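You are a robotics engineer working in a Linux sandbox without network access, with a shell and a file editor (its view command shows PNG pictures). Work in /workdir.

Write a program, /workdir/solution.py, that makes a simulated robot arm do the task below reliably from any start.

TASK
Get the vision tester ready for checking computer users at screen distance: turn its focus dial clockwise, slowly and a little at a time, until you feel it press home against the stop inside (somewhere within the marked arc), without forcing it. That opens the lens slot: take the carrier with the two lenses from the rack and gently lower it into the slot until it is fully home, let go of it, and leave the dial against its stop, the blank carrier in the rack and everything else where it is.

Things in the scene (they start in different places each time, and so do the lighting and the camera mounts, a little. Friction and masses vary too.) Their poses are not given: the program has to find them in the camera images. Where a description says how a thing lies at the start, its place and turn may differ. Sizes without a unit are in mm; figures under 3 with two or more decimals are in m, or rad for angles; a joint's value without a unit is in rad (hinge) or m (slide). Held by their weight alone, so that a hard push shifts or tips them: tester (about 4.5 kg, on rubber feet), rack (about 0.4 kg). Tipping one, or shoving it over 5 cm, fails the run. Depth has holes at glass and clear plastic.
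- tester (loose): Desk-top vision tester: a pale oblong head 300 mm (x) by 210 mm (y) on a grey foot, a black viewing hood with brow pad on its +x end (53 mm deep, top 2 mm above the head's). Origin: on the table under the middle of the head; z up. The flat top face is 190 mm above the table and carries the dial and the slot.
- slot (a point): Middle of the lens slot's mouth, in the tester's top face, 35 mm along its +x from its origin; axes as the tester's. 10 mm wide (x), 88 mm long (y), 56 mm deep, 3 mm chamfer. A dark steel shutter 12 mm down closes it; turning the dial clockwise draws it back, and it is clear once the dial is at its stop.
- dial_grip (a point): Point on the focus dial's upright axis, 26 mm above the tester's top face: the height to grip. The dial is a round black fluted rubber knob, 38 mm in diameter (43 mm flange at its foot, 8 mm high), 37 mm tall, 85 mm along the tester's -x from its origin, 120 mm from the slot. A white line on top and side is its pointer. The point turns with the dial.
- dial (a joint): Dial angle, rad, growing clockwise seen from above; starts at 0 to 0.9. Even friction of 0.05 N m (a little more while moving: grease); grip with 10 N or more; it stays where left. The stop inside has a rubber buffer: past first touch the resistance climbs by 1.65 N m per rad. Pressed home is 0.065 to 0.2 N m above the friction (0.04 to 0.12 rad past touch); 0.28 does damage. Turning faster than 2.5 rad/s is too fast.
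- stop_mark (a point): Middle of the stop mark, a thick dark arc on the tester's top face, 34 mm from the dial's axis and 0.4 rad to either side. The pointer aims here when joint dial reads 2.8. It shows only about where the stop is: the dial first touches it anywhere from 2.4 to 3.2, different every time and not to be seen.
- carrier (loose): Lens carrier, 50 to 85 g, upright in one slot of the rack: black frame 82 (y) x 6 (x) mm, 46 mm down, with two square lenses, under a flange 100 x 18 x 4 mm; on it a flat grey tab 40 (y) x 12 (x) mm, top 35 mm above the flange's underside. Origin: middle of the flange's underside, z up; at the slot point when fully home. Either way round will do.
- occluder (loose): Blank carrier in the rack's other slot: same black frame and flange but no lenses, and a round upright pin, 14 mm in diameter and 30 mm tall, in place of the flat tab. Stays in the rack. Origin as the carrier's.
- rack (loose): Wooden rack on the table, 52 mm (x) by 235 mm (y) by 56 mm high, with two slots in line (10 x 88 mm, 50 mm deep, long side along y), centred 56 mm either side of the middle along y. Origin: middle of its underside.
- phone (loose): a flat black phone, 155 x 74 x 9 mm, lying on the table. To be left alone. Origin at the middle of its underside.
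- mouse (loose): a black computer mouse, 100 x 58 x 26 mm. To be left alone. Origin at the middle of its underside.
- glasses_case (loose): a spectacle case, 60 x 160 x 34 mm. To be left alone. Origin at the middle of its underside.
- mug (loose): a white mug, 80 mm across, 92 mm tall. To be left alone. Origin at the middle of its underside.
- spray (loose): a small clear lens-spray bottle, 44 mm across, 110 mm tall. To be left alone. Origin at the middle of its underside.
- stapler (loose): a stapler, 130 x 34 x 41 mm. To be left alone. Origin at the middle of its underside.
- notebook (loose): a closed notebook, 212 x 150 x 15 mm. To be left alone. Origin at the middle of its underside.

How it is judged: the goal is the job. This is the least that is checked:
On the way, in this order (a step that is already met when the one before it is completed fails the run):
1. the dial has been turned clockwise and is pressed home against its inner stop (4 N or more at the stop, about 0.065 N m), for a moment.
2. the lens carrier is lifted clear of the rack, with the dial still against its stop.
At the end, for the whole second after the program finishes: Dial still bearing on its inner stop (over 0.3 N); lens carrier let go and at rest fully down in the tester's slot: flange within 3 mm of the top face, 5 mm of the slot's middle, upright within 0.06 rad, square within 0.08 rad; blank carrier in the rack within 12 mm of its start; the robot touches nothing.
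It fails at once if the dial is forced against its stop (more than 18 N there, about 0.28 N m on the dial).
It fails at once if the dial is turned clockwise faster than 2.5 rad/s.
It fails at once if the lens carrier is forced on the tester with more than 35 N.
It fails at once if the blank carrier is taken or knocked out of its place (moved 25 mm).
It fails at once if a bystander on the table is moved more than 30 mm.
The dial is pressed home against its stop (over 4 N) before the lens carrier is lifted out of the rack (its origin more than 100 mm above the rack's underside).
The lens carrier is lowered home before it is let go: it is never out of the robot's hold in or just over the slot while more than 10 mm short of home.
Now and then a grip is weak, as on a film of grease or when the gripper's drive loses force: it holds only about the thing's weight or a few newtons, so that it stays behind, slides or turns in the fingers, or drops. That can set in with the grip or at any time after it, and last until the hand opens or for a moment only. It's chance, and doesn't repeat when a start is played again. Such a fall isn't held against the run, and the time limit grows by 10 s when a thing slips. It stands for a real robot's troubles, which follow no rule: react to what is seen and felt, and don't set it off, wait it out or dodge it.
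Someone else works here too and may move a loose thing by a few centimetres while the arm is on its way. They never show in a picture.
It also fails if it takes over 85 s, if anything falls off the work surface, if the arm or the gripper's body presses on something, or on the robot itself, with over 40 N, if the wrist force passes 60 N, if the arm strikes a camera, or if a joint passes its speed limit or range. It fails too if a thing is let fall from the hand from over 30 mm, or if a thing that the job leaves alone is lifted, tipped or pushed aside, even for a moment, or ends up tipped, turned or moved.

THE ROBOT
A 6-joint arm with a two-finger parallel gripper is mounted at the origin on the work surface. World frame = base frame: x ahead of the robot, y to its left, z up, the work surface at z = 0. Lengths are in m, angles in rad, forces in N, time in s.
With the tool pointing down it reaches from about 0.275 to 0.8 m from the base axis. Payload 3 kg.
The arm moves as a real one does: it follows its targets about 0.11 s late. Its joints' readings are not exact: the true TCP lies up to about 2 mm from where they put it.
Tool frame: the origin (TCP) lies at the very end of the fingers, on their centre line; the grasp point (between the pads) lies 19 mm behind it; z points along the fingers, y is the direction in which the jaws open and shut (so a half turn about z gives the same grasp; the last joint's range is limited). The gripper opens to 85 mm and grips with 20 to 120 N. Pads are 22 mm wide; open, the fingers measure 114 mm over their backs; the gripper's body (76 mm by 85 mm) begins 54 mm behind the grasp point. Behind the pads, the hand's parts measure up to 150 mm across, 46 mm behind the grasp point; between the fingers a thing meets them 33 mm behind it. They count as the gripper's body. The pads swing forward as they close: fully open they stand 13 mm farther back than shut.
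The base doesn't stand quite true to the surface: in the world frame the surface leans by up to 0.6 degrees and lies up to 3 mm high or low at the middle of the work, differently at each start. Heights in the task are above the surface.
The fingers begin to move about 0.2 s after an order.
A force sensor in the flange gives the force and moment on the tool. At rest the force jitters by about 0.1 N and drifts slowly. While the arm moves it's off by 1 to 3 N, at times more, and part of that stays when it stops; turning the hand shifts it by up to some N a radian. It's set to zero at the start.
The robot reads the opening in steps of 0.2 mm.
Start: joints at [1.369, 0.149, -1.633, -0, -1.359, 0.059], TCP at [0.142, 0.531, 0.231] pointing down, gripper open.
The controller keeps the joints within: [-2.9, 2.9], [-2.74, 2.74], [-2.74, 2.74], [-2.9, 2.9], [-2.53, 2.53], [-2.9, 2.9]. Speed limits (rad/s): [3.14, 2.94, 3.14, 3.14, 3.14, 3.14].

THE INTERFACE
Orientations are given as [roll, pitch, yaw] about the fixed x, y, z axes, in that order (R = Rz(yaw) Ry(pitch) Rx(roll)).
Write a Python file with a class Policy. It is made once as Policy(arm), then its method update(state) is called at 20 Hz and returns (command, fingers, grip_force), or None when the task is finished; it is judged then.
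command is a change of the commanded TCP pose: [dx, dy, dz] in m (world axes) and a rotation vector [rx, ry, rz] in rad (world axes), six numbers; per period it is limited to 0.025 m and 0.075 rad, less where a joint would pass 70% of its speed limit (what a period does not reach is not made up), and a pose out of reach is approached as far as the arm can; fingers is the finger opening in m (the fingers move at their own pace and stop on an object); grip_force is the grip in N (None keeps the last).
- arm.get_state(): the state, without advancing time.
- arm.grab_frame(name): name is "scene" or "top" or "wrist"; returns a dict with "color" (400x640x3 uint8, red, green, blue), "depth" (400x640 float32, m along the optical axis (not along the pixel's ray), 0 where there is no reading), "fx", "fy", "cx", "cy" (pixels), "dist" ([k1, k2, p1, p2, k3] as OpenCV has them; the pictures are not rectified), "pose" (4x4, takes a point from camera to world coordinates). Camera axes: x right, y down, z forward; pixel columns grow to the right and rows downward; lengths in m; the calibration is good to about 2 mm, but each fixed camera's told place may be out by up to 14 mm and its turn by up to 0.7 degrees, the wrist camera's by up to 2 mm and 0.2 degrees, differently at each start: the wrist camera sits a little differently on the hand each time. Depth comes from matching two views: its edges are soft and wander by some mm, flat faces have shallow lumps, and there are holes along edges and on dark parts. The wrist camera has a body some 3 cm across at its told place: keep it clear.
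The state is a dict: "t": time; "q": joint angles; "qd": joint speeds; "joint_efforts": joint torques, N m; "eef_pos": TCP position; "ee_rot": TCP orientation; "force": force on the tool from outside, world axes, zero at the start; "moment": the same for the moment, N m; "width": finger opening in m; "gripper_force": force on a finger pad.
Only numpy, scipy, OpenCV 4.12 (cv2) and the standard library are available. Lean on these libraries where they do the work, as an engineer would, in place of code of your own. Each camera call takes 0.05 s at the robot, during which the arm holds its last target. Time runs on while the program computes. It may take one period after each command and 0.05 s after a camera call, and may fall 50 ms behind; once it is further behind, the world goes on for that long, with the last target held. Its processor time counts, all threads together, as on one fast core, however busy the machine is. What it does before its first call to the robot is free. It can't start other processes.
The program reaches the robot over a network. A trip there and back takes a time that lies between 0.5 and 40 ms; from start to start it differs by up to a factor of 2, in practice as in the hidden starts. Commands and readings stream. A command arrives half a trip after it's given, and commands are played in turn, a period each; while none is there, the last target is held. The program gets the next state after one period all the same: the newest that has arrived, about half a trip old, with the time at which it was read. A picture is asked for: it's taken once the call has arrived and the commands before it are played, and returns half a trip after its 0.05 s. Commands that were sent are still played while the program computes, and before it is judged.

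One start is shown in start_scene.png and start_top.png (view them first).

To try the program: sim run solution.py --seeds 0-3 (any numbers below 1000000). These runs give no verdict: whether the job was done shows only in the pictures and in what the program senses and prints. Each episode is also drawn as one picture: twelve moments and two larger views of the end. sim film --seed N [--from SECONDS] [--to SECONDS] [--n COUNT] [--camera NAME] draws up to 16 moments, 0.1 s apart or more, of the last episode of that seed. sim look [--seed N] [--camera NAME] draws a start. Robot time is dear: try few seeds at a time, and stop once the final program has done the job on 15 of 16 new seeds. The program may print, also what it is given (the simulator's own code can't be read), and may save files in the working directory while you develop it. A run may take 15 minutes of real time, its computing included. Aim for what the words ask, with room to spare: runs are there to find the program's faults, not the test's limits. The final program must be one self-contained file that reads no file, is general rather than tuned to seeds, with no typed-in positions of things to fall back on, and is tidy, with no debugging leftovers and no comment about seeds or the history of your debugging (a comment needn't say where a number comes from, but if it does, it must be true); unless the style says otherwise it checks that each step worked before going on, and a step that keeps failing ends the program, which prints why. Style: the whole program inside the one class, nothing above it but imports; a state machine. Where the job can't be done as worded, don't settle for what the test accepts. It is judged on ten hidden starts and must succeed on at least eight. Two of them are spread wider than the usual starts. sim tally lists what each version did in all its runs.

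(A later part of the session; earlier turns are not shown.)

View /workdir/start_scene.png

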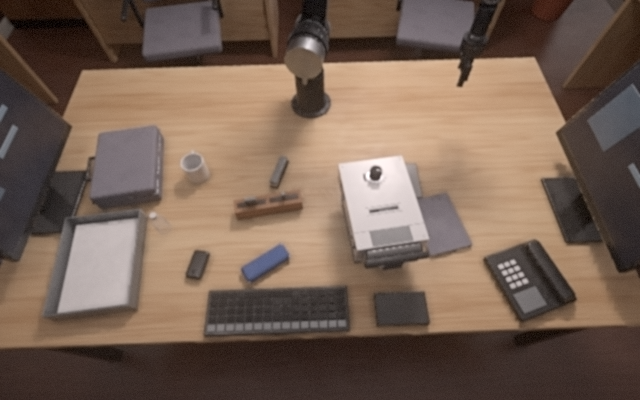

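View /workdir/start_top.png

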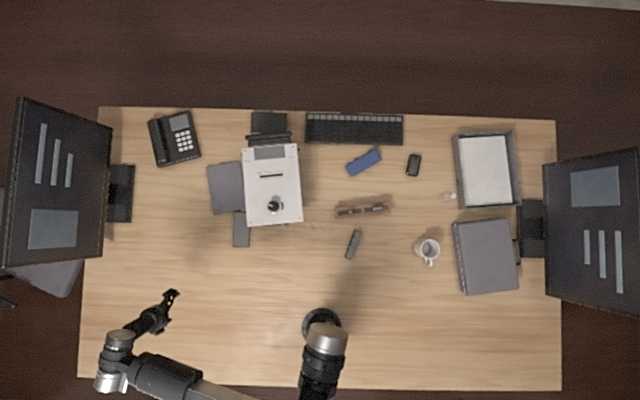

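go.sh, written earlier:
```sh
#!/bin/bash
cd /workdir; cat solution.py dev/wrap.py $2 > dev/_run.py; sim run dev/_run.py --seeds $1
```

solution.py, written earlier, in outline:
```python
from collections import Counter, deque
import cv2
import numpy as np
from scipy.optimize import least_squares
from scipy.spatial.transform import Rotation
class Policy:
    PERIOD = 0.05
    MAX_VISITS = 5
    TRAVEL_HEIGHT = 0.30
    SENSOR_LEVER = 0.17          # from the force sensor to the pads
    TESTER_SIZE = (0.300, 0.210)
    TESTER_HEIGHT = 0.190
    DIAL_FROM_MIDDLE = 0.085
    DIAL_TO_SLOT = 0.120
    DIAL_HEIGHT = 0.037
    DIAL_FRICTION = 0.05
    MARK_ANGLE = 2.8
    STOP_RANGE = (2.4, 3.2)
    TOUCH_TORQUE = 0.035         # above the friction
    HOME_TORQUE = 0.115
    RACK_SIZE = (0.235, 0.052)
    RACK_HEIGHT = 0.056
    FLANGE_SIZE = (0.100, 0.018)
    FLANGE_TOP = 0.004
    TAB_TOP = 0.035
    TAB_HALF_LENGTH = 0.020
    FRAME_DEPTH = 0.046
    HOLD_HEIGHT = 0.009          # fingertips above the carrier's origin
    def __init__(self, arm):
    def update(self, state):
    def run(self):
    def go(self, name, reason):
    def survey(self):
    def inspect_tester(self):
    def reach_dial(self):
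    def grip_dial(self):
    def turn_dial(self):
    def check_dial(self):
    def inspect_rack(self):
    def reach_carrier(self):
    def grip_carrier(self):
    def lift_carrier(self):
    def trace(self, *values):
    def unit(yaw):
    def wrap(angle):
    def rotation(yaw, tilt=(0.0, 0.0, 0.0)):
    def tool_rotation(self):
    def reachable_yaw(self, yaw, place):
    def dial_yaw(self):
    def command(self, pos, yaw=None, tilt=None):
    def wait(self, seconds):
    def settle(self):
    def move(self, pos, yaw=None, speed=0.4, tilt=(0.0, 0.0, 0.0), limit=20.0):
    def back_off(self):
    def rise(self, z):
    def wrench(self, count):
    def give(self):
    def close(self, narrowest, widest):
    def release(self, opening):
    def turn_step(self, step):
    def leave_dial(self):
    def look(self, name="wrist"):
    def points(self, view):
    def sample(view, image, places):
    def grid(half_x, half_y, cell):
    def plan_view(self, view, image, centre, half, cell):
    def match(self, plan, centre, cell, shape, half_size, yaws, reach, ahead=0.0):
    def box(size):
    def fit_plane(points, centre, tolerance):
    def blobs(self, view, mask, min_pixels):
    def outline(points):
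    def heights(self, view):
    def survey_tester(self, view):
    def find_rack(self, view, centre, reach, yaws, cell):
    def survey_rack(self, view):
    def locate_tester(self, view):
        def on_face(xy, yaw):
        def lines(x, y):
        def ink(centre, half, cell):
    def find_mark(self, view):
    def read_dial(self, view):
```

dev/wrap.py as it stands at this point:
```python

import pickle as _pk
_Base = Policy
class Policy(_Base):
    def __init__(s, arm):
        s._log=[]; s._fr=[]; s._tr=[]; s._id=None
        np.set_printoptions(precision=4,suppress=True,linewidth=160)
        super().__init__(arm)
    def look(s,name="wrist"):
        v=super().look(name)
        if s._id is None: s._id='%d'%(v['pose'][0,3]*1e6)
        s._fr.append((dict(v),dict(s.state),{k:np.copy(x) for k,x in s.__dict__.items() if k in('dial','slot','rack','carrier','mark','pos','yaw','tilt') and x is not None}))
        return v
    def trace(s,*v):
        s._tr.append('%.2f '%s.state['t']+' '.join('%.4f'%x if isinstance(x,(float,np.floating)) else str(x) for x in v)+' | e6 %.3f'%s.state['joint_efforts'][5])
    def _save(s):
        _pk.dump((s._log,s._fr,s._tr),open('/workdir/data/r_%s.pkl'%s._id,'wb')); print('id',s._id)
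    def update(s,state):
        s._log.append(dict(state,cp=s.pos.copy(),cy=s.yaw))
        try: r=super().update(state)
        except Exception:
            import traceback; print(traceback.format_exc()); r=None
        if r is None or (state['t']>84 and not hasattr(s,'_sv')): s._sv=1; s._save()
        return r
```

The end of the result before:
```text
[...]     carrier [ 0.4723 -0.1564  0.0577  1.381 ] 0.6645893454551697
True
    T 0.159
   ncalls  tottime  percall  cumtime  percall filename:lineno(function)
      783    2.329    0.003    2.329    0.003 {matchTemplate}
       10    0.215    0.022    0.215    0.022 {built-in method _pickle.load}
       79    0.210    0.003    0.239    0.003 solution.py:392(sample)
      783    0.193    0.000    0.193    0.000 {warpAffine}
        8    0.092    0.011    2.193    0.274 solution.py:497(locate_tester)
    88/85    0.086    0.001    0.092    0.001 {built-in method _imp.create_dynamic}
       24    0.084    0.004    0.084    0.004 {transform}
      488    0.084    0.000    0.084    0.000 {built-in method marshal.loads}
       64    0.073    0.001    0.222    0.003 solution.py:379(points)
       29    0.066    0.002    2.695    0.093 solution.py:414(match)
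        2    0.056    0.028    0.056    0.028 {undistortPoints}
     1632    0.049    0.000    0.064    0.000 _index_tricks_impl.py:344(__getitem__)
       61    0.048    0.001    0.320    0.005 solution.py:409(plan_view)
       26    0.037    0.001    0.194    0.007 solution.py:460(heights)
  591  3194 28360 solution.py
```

```bash
cd /workdir; dev/go.sh 0,2; cat > dev/show.py <<'E'
import pickle,sys,cv2,numpy as np
log,fr,tr=pickle.load(open('/workdir/data/r_%s.pkl'%sys.argv[1],'rb'))
t0=float(sys.argv[2]) if len(sys.argv)>2 else 0; t1=float(sys.argv[3]) if len(sys.argv)>3 else 999
print('\n'.join(x for x in tr if t0<=float(x.split()[0])<=t1))
ims=[]
for v,st,_ in fr:
    if t0<=st['t']<=t1:
        im=v['color'][...,::-1].copy(); cv2.putText(im,'%.2f'%st['t'],(5,25),0,.8,(0,255,255),2); ims.append(im)
ims=ims[-12:]
while len(ims)%3: ims.append(ims[0]*0)
cv2.imwrite('/workdir/pics/w.png',np.vstack([np.hstack(ims[i:i+3]) for i in range(0,len(ims),3)]))
E
```

```text
seed 0: stopped at 52.43 s: the program stopped with an error, or used up its computing time (52.43 s, 0.57 s of it while the program computed)
  peaks (forces smoothed over 0.04 s; joint_speed as a share of its limit): {'wrist_N': 19.38, 'joint_speed': 0.42}
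  printed:
    Traceback (most recent call last):
      File "/workdir/dev/_run.py", line 614, in update
        if r is None or (state['t']>84 and not hasattr(s,'_sv')): s._sv=1; s._save()
                                                                           ~~~~~~~^^
      File "/workdir/dev/_run.py", line 608, in _save
        _pk.dump((s._log,s._fr,s._tr),open('/workdir/data/r_%s.pkl'%s._id,'wb')); print('id',s._id)
        ~~~~~~~~^^^^^^^^^^^^^^^^^^^^^^^^^^^^^^^^^^^^^^^^^^^^^^^^^^^^^^^^^^^^^^^^
    OSError: [Errno 27] File too large
     10.2 s  the dial slips in the fingers -> reach_dial
     26.7 s  pressed home at 3.29 rad, 0.127 N m over friction -> check_dial
    True
    True
    stopped [0.0005 0.0005 0.001 ]
seed 2: stopped at 52.82 s: the program stopped with an error, or used up its computing time (52.82 s, 1.01 s of it while the program computed)
  peaks (forces smoothed over 0.04 s; joint_speed as a share of its limit): {'wrist_N': 16.13, 'joint_speed': 0.28}
  printed:
    Traceback (most recent call last):
      File "/workdir/dev/_run.py", line 614, in update
        if r is None or (state['t']>84 and not hasattr(s,'_sv')): s._sv=1; s._save()
                                                                           ~~~~~~~^^
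      File "/workdir/dev/_run.py", line 608, in _save
        _pk.dump((s._log,s._fr,s._tr),open('/workdir/data/r_%s.pkl'%s._id,'wb')); print('id',s._id)
        ~~~~~~~~^^^^^^^^^^^^^^^^^^^^^^^^^^^^^^^^^^^^^^^^^^^^^^^^^^^^^^^^^^^^^^^^
    OSError: [Errno 27] File too large
      5.5 s  the dial is not where it was -> inspect_tester
      9.1 s  the dial is not where it was -> inspect_tester
     12.4 s  the dial is not where it was -> inspect_tester
     15.8 s  the dial is not where it was -> inspect_tester
     34.4 s  pressed home at 3.13 rad, 0.118 N m over friction -> check_dial
    True
    False
    stopped [0.0004 0.0002 0.0517]
seed 0 drawn, picture: /workdir/pics/film_12_0.png
seed 2 drawn, picture: /workdir/pics/film_12_2.png
2 run
```

```bash
cd /workdir; rm data/r_*; python3 - <<'E'
s=open('dev/wrap.py').read()
s=s.replace("s._fr.append((dict(v),","if sys._getframe(1).f_code.co_name!='turn_dial' or len(s._log)%8==0: s._fr.append((dict(v),").replace("import pickle as _pk","import pickle as _pk, sys, os")
s=s.replace("""        _pk.dump((s._log,s._fr,s._tr),open('/workdir/data/r_%s.pkl'%s._id,'wb')); print('id',s._id)""","""        d='/workdir/data/r_%s'%s._id; os.makedirs(d,exist_ok=True)
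        for f in os.listdir(d): os.remove(d+'/'+f)
        _pk.dump((s._log,s._tr),open(d+'/log.pkl','wb')); print('id',s._id,'end %.1f'%s.state['t'])
        for i,f in enumerate(s._fr): _pk.dump(f,open(d+'/f%03d.pkl'%i,'wb'))""")
open('dev/wrap.py','w').write(s)
s=open('dev/show.py').read()
s=s.replace("log,fr,tr=pickle.load(open('/workdir/data/r_%s.pkl'%sys.argv[1],'rb'))","from ld import *\nlog,fr,tr=load(sys.argv[1])")
open('dev/show.py','w').write(s)
open('dev/ld.py','w').write('''import pickle,glob,sys,numpy as np
sys.path.insert(0,'/workdir')
np.set_printoptions(precision=4,suppress=True,linewidth=180)
def load(i):
    d='/workdir/data/r_%s'%i; log,tr=pickle.load(open(d+'/log.pkl','rb'))
    return log,[pickle.load(open(f,'rb')) for f in sorted(glob.glob(d+'/f*.pkl'))],tr
def policy(st=None,mem={}):
    from solution import Policy
    class A:
        def get_state(s): return st or dict(eef_pos=np.zeros(3),ee_rot=[np.pi,0,0],t=0)
    p=Policy(A()); p.trace=lambda *v: print('   ',*v)
    for k,v in mem.items(): setattr(p,k,v if v.ndim else float(v))
    return p
''')
E
dev/go.sh 2; df -h . | tail -1
```

View /workdir/pics/film_12_0.png

```text
seed 2: ran (50.41 s, 0.87 s of it while the program computed)
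  peaks (forces smoothed over 0.04 s; joint_speed as a share of its limit): {'wrist_N': 18.51, 'joint_speed': 0.28}
  printed:
      5.7 s  the dial is not where it was -> inspect_tester
      9.1 s  the dial is not where it was -> inspect_tester
     12.5 s  the dial is not where it was -> inspect_tester
     30.7 s  pressed home at 3.11 rad, 0.121 N m over friction -> check_dial
    True
    False
    stopped [0.0003 0.0004 0.0517]
    id 448671 end 49.1
seed 2 drawn, picture: /workdir/pics/film_13_2.png
1 run
/dev/vda        252G  2.0G   80G   3% /
```

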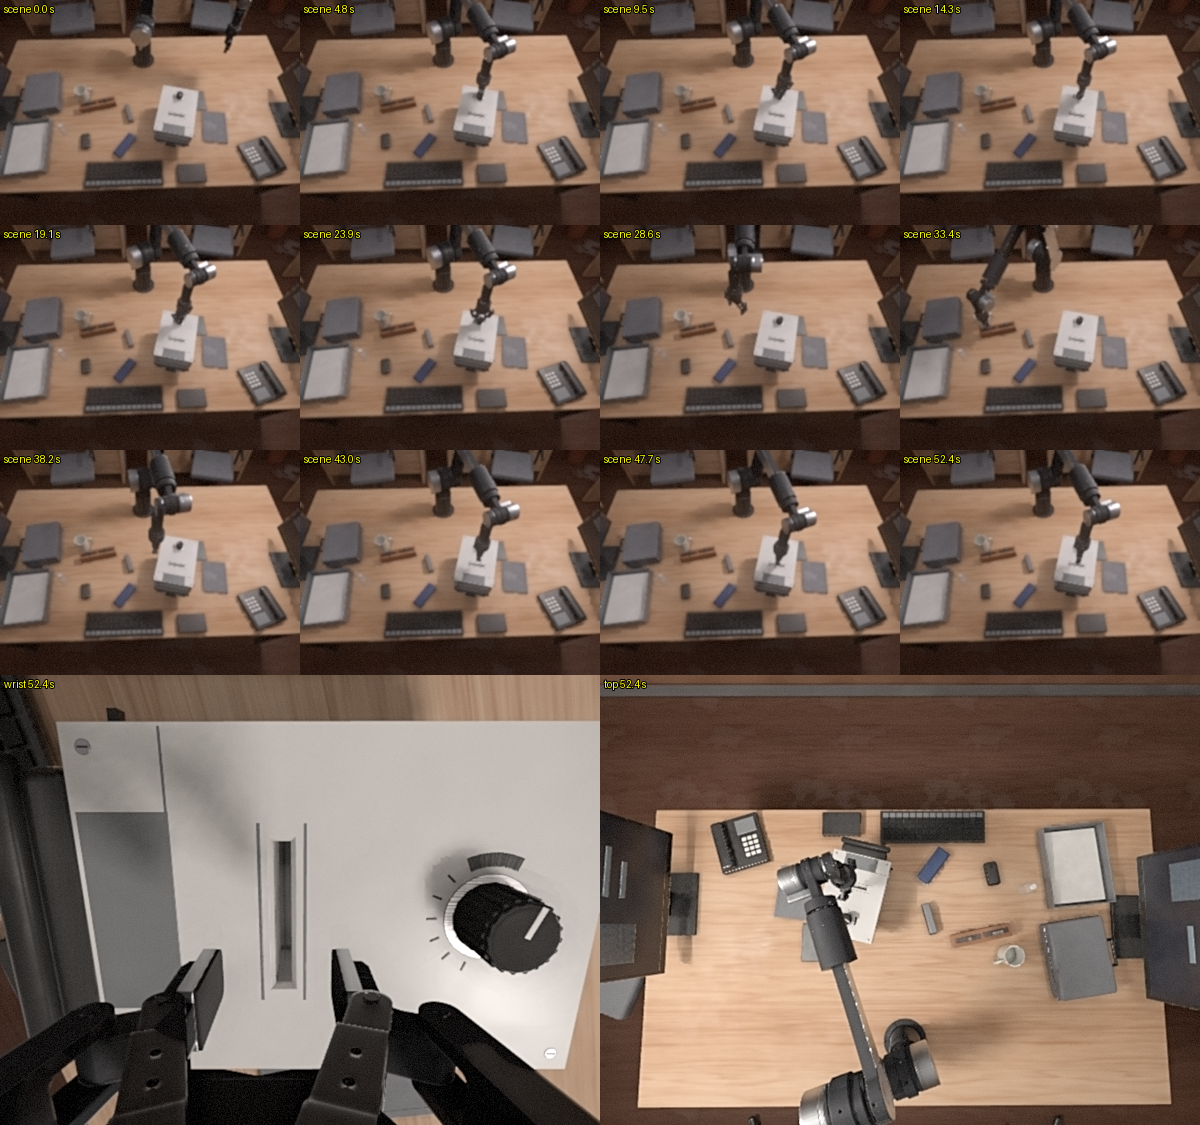

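```bash
cd /workdir; python3 dev/show.py 448671
```

View /workdir/pics/w.png

```text
0.49 rack [ 0.574 -0.332  0.056  1.68 ] 0.8587 | e6 0.017
2.98 tester [0.487 0.197] [ 0.6044  0.1722  0.1914 -0.2122] 0.9207 0.1200 -0.2080 | e6 -0.775
2.98 mark 4.7224 0.1309 | e6 -0.775
4.02 tester [0.4868 0.197 ] [ 0.6042  0.1722  0.1912 -0.2122] 0.9165 0.1200 -0.2080 | e6 0.776
5.16 tester [0.4872 0.1972] [ 0.6058  0.1778  0.1911 -0.2122] 0.8282 0.1201 -0.1622 | e6 0.735
6.52 tester [0.487  0.1972] [ 0.6044  0.1724  0.1914 -0.2122] 0.9282 0.1200 -0.2080 | e6 -0.776
6.52 mark 4.7224 0.1239 | e6 -0.776
7.45 tester [0.4871 0.1974] [ 0.6044  0.1721  0.1912 -0.2122] 0.9107 0.1200 -0.2122 | e6 0.781
8.63 tester [0.4872 0.197 ] [ 0.6058  0.1776  0.1911 -0.2122] 0.7954 0.1201 -0.1622 | e6 0.692
9.91 tester [0.4871 0.1971] [ 0.6045  0.1724  0.1914 -0.2122] 0.9164 0.1200 -0.2080 | e6 -0.768
9.91 mark 4.7224 0.1184 | e6 -0.768
10.83 tester [0.4871 0.1974] [ 0.6044  0.1721  0.1912 -0.2122] 0.9068 0.1200 -0.2122 | e6 0.779
11.97 tester [0.4877 0.1972] [ 0.6058  0.1779  0.1911 -0.2122] 0.8251 0.1197 -0.1620 | e6 0.713
13.31 tester [0.4872 0.1973] [ 0.6041  0.1727  0.1914 -0.2122] 0.9148 0.1195 -0.2080 | e6 -0.770
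13.31 mark 4.7224 0.1240 | e6 -0.770
14.24 tester [0.487  0.1971] [ 0.6044  0.1724  0.1912 -0.2122] 0.9146 0.1200 -0.2080 | e6 0.771
15.38 tester [0.4872 0.1968] [ 0.6058  0.1774  0.1911 -0.2122] 0.8274 0.1201 -0.1622 | e6 0.703
17.27 0.7387 0.7293 0.0364 0.0500 | e6 0.834
17.86 0.9387 0.9332 0.0426 0.0500 | e6 0.835
18.44 1.1387 1.1224 0.0455 0.0500 | e6 0.841
19.02 1.3387 1.3206 0.0543 0.0426 | e6 0.845
19.60 1.5387 1.5249 0.0531 0.0455 | e6 0.869
20.18 1.7387 1.7225 0.0442 0.0531 | e6 0.840
20.76 1.9387 1.9134 0.0474 0.0531 | e6 0.840
21.34 2.1387 2.1061 0.0526 0.0474 | e6 0.850
21.82 2.2800 2.2478 0.0417 0.0474 | e6 0.840
22.26 2.3300 2.3065 0.0367 0.0474 | e6 0.839
22.68 2.3800 2.3659 0.0441 0.0474 | e6 0.810
23.11 2.4300 2.4123 0.0369 0.0474 | e6 0.820
23.54 2.4800 2.4630 0.0413 0.0474 | e6 0.816
23.98 2.5300 2.5124 0.0419 0.0417 | e6 0.822
24.41 2.5800 2.5571 0.0557 0.0417 | e6 0.822
24.83 2.6300 2.6133 0.0378 0.0369 | e6 0.835
25.26 2.6800 2.6673 0.0429 0.0413 | e6 0.824
25.68 2.7300 2.7123 0.0380 0.0413 | e6 0.822
26.12 2.7800 2.7611 0.0460 0.0419 | e6 0.829
26.55 2.8300 2.8134 0.0526 0.0419 | e6 0.812
26.98 2.8800 2.8712 0.0374 0.0429 | e6 0.825
27.41 2.9300 2.9215 0.0398 0.0380 | e6 0.820
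27.83 2.9800 2.9755 0.0428 0.0429 | e6 0.825
28.27 3.0300 3.0262 0.0688 0.0460 | e6 0.849
28.70 3.0800 3.0794 0.1258 0.0460 | e6 0.896
29.08 3.1000 3.0963 0.1323 0.0398 | e6 0.936
29.47 3.1200 3.1145 0.1604 0.0398 | e6 0.960
30.19 released 3.0724 | e6 0.919
30.92 tester [0.4856 0.2   ] [ 0.6032  0.1758  0.1909 -0.2122] 0.9350 0.1200 -0.2038 | e6 0.678
30.92 after 3.0603 | e6 0.678
33.55 tabs [(array([ 0.5699, -0.3896]), np.float64(1.6757023117761585), np.float32(0.08774279))] | e6 -0.762
33.55 carrier [ 0.5698 -0.3881  0.0567 -1.4959] 0.8669 | e6 -0.762
35.18 tabs [(array([ 0.57  , -0.3896]), np.float64(1.6358308329667401), np.float32(0.087742954))] | e6 -0.596
35.18 carrier [ 0.5705 -0.3886  0.0567 -1.4958] 0.9102 | e6 -0.596
36.37 tabs [(array([ 0.5701, -0.3896]), np.float64(1.6371505333166043), np.float32(0.08765198))] | e6 -0.224
36.37 carrier [ 0.5706 -0.3891  0.0567 -1.5044] 0.9214 | e6 -0.224
43.17 tester [0.4879 0.2   ] [ 0.6033  0.1731  0.1915 -0.2072] 0.7267 0.1185 -0.2291 | e6 0.766
44.40 tester [0.4877 0.1995] [ 0.6067  0.168   0.1913 -0.3122] 0.2633 0.1232 -0.2584 | e6 0.773
```

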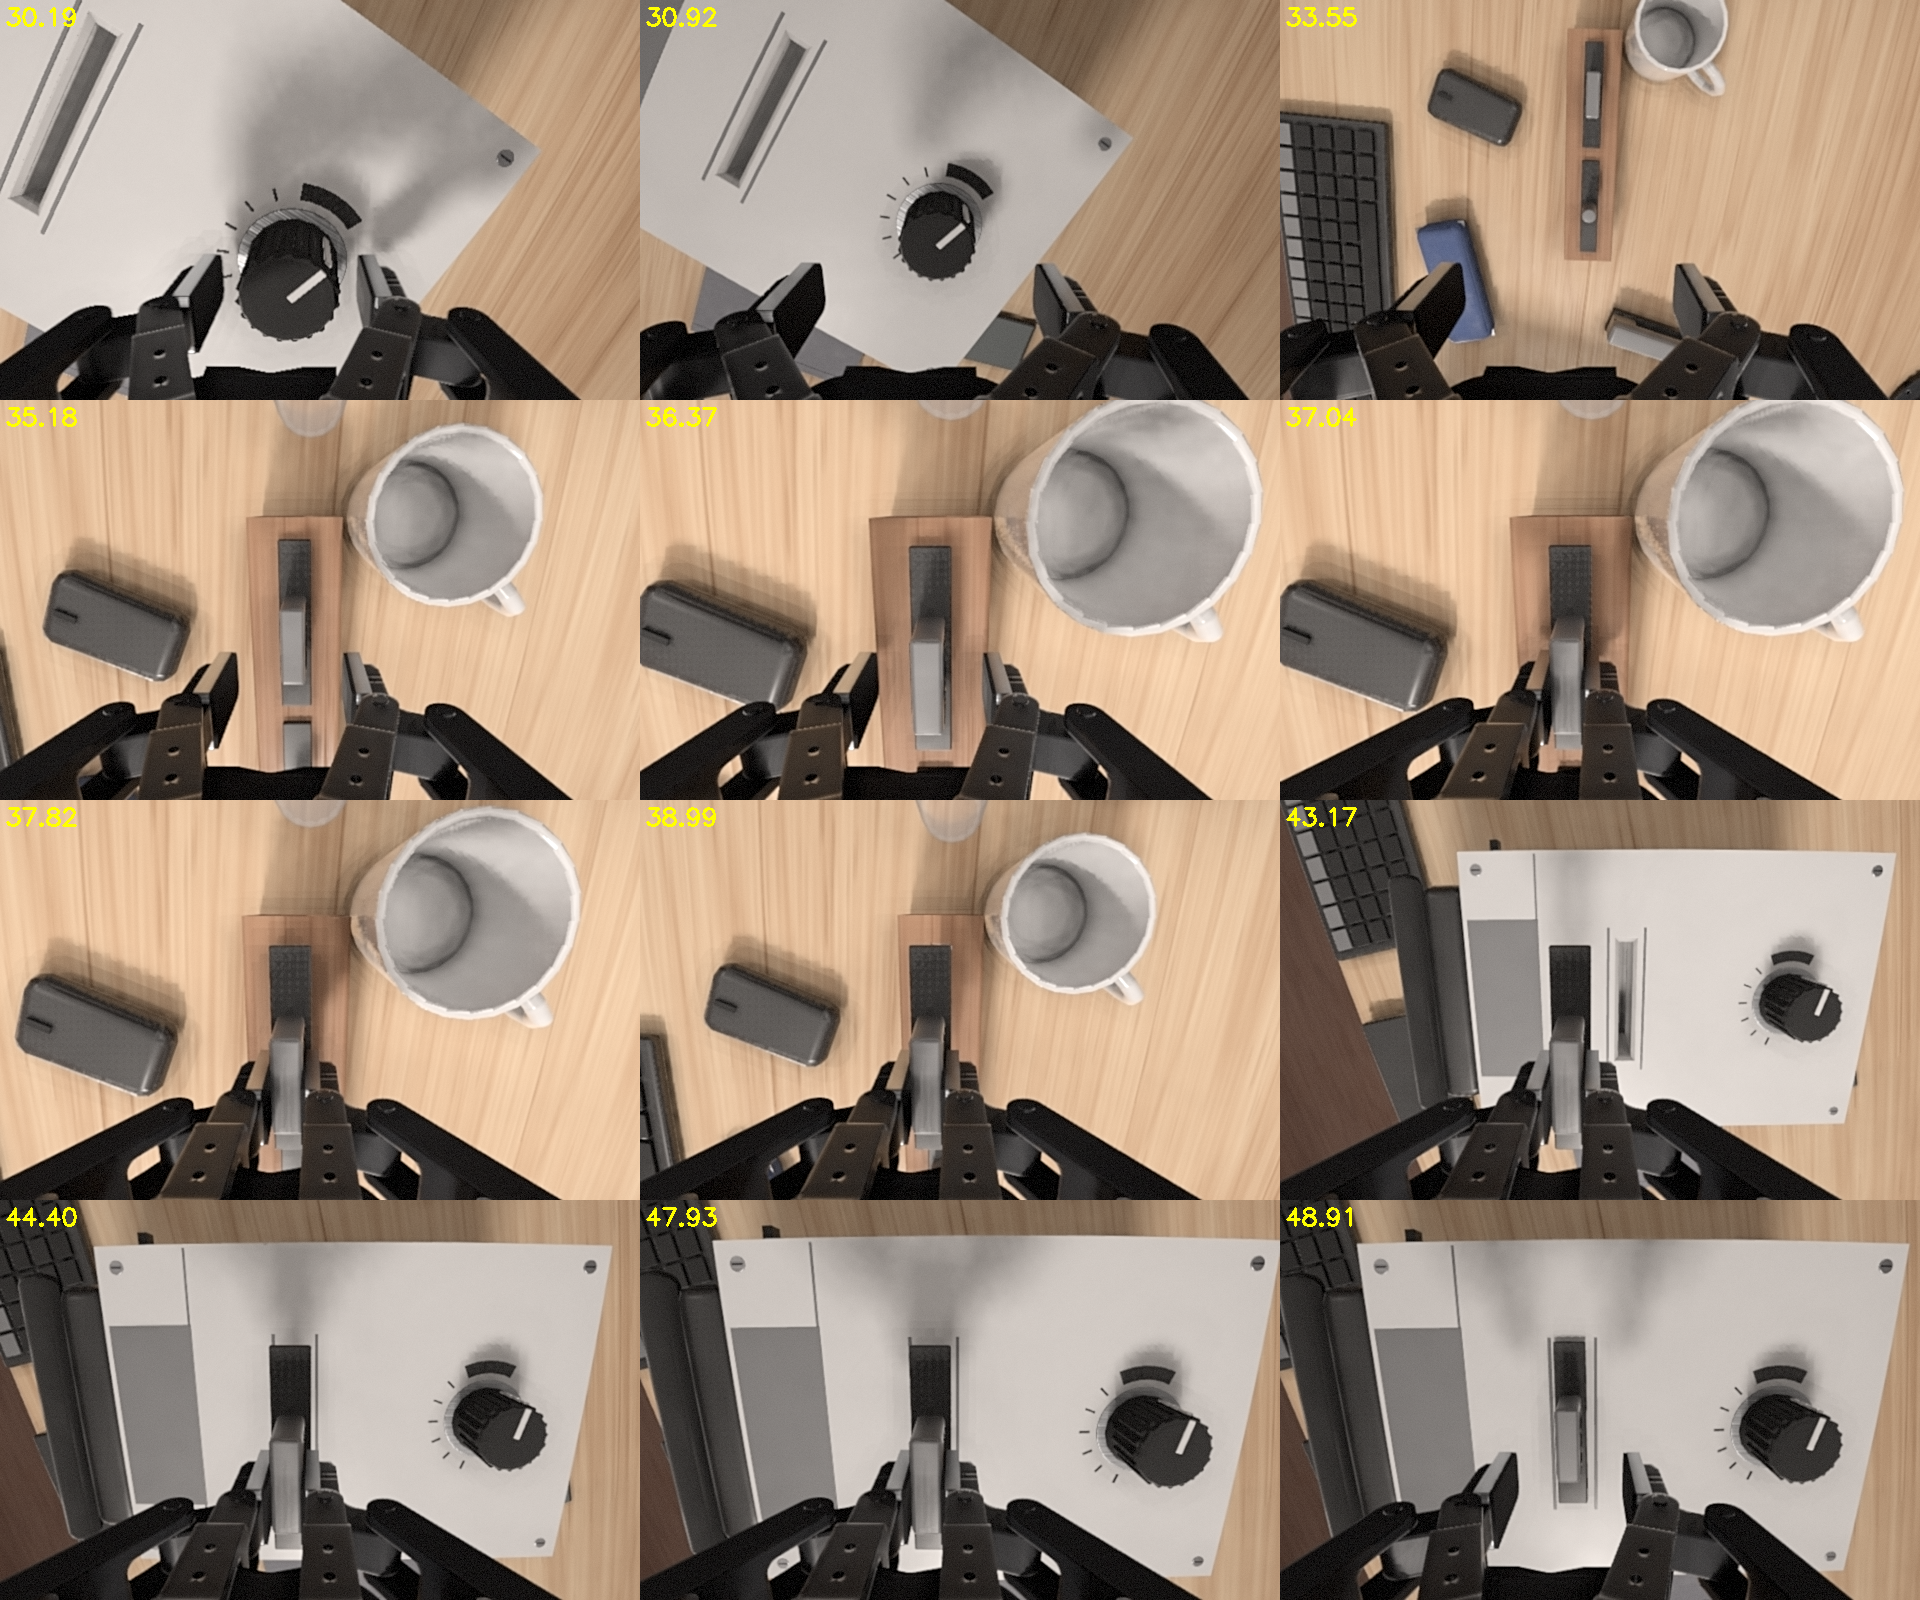

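```bash
cd /workdir; cat > dev/a.py <<'E'
from ld import *
import cv2
log,fr,tr=load(448671)
for l in log:
    if 46.6<l['t']<48 or 36.6<l['t']<37.3: print('%.2f'%l['t'],l['cp'],l['eef_pos'],l['force'].round(1),l['moment'].round(2),l['width'],round(l['gripper_force'],1))
im=np.full((900,1500,3),255,np.uint8)
for k,(v,st,mem) in enumerate([f for f in fr if 37<f[1]['t']<48]):
    p=policy(st,mem); P=p.points(v).reshape(-1,3); P=P[np.isfinite(P[:,0])]
    L=(P-st['eef_pos'])@p.tool_rotation().as_matrix()
    Q=L[(abs(L[:,1])<.003)&(L[:,2]<.06)]
    for x,y,z in Q: cv2.circle(im,(int(k%3*500+200+x*5000),int(k//3*450+250+z*5000)),1,(0,0,0))
    Q=L[(L[:,0]>.028)&(L[:,0]<.045)&(abs(L[:,2]-.005)<.002)&(abs(L[:,1])<.015)]; print(st['t'],len(Q),Q.mean(0),np.percentile(Q[:,1],[2,98]))
    o=np.array([k%3*500+200,k//3*450+250]); cv2.polylines(im,[np.int32(np.array([[-20,-26],[20,-26],[20,5],[50,5],[50,9]])*5+o)],False,(0,0,255))
cv2.imwrite('pics/d.png',im)
E
python3 dev/a.py
```

View /workdir/pics/d.png

```text
36.64 [ 0.5705 -0.3886  0.0617] [ 0.5708 -0.3879  0.0621] [-3.3 -0.1 -0. ] [ 0.01 -0.03  0.01] 0.045011999999999996 0.0
36.69 [ 0.5705 -0.3886  0.0617] [ 0.5708 -0.3879  0.0621] [-3.6 -0.1  0.3] [ 0.01 -0.02 -0.  ] 0.042594 0.0
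36.74 [ 0.5705 -0.3886  0.0617] [ 0.5708 -0.3879  0.0621] [-3.3 -0.1  0.4] [ 0.01 -0.03  0.01] 0.035526 0.0
36.79 [ 0.5705 -0.3886  0.0617] [ 0.5708 -0.3879  0.0621] [-3.1  0.1  0. ] [-0.   -0.02  0.  ] 0.027899999999999998 0.0
36.84 [ 0.5705 -0.3886  0.0617] [ 0.5708 -0.3879  0.0621] [-3.5  0.1 -0.1] [ 0.   -0.03  0.01] 0.02046 0.0
36.89 [ 0.5705 -0.3886  0.0617] [ 0.5708 -0.3879  0.0621] [-3.3 -0.2  0.2] [-0.    0.02 -0.01] 0.01302 0.2
36.94 [ 0.5705 -0.3886  0.0617] [ 0.5708 -0.3879  0.0622] [-2.6  0.3  1.7] [ 0.07 -0.07 -0.  ] 0.011346 34.4
36.99 [ 0.5705 -0.3886  0.0617] [ 0.5708 -0.3879  0.0622] [-2.8  0.4  3. ] [ 0.04 -0.06 -0.01] 0.011346 34.7
37.04 [ 0.5705 -0.3886  0.0617] [ 0.5708 -0.3879  0.0622] [-2.9  0.3  3.2] [ 0.01 -0.06  0.  ] 0.011346 34.7
37.17 [ 0.5705 -0.3886  0.0625] [ 0.5708 -0.3879  0.0622] [-2.8  0.5  3.2] [ 0.01 -0.07  0.  ] 0.011346 34.7
37.22 [ 0.5705 -0.3886  0.0647] [ 0.5708 -0.3879  0.0622] [-2.8  0.5  3.2] [ 0.01 -0.07  0.01] 0.011346 34.7
37.27 [ 0.5705 -0.3886  0.0679] [ 0.5708 -0.3879  0.0622] [-2.7  0.1  3.1] [ 0.01 -0.08 -0.01] 0.011346 34.7
46.63 [0.6033 0.1731 0.2449] [0.6033 0.1737 0.246 ] [-2.2  0.7 -1.1] [-0.   -0.01 -0.  ] 0.011346 34.2
46.68 [0.6033 0.1731 0.2447] [0.6033 0.1737 0.2458] [-2.2  1.1 -0.7] [-0.01 -0.03  0.  ] 0.011346 34.2
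46.73 [0.6033 0.1731 0.2445] [0.6033 0.1737 0.2456] [-2.3  1.2 -0.7] [-0.01 -0.02 -0.01] 0.011346 34.2
46.78 [0.6033 0.1731 0.2443] [0.6033 0.1737 0.2453] [-2.3  1.  -0.7] [-0.   -0.01  0.01] 0.011346 34.2
46.83 [0.6033 0.1731 0.2441] [0.6033 0.1737 0.2451] [-2.2  0.8 -0.6] [-0.01 -0.02  0.01] 0.011346 34.2
46.88 [0.6033 0.1731 0.2439] [0.6033 0.1737 0.2449] [-2.   0.8 -0.6] [-0.02 -0.02 -0.01] 0.011346 34.2
46.93 [0.6033 0.1731 0.2437] [0.6033 0.1737 0.2447] [-1.5  0.5 -0.5] [-0.01 -0.02  0.01] 0.011346 34.2
46.98 [0.6033 0.1731 0.2435] [0.6033 0.1737 0.2445] [-2.1  0.4 -0.4] [-0.   -0.02  0.01] 0.011346 34.2
47.03 [0.6033 0.1731 0.2433] [0.6033 0.1737 0.2443] [-2.   0.3 -0.6] [-0.   -0.01  0.01] 0.011346 34.2
47.08 [0.6033 0.1731 0.2431] [0.6033 0.1737 0.2441] [-1.8  0.5 -0.4] [ 0.02 -0.03  0.  ] 0.011346 34.2
47.13 [0.6033 0.1731 0.2429] [0.6033 0.1737 0.244 ] [-2.3  0.7 -0.4] [ 0.05 -0.03 -0.  ] 0.011346 34.3
47.18 [0.6033 0.1731 0.2427] [0.6033 0.1737 0.2438] [-2.3  1.  -0.6] [ 0.09 -0.03  0.01] 0.011346 34.3
47.23 [0.6033 0.1731 0.2425] [0.6034 0.1737 0.2437] [-2.4  1.4  0.5] [ 0.14 -0.01 -0.  ] 0.011346 34.3
47.28 [0.6033 0.1731 0.2423] [0.6034 0.1737 0.2436] [-2.3  1.5  0.9] [ 0.18 -0.03  0.  ] 0.011346 34.4
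47.33 [0.6033 0.1731 0.2421] [0.6035 0.1737 0.2434] [-2.1  1.6  2.2] [ 0.23 -0.   -0.  ] 0.011346 34.5
47.38 [0.6033 0.1731 0.2419] [0.6035 0.1737 0.2433] [-2.4  2.3  3.2] [ 0.39  0.08 -0.03] 0.011346 34.7
47.43 [0.6033 0.1732 0.2417] [0.6036 0.1736 0.2433] [-2.7  3.5  4.4] [ 0.61  0.16 -0.05] 0.011346 34.9
47.48 [0.6033 0.1732 0.2417] [0.6036 0.1736 0.2432] [-2.9  3.4  5.4] [ 0.59  0.19 -0.04] 0.011346 35.0
47.53 [0.6033 0.1732 0.2417] [0.6037 0.1736 0.2431] [-2.9  3.5  6. ] [ 0.61  0.2  -0.04] 0.011346 35.2
47.58 [0.6033 0.1732 0.2417] [0.6037 0.1736 0.243 ] [-3.   3.8  6.4] [ 0.59  0.2  -0.06] 0.011346 35.2
47.63 [0.6033 0.1732 0.2417] [0.6037 0.1736 0.243 ] [-2.8  3.5  6.3] [ 0.59  0.2  -0.05] 0.011346 35.2
47.68 [0.6033 0.1732 0.2417] [0.6037 0.1736 0.243 ] [-3.   3.6  6.4] [ 0.59  0.21 -0.06] 0.011346 35.2
47.73 [0.6033 0.1732 0.2417] [0.6037 0.1736 0.243 ] [-2.3  3.4  3.1] [ 0.6  -0.   -0.01] 0.011346 34.8
47.78 [0.6033 0.1732 0.2417] [0.6037 0.1736 0.2428] [-2.5  4.1  4.3] [ 0.69  0.01 -0.02] 0.011346 34.9
47.83 [0.6033 0.1732 0.2417] [0.6037 0.1736 0.2428] [-2.2  4.   4.4] [ 0.71 -0.04 -0.02] 0.011346 34.9
47.88 [0.6033 0.1732 0.2417] [0.6037 0.1736 0.2428] [-2.   4.3  4.5] [ 0.71 -0.05 -0.02] 0.011346 35.0
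47.93 [0.6033 0.1732 0.2417] [0.6037 0.1736 0.2428] [-2.1  4.6  4.5] [ 0.73 -0.05 -0.02] 0.011346 35.0
37.0417 1594 [0.0366 0.0005 0.0056] [-0.008   0.0088]
37.8167 1530 [0.0366 0.0007 0.0055] [-0.0076  0.0088]
38.9917 1545 [0.0366 0.0007 0.0056] [-0.0076  0.0088]
43.175 1448 [0.0367 0.0006 0.0055] [-0.0075  0.0087]
44.4 1351 [0.0368 0.0006 0.0056] [-0.0077  0.0087]
47.9333 1521 [0.0366 0.0007 0.0055] [-0.0076  0.009 ]
```

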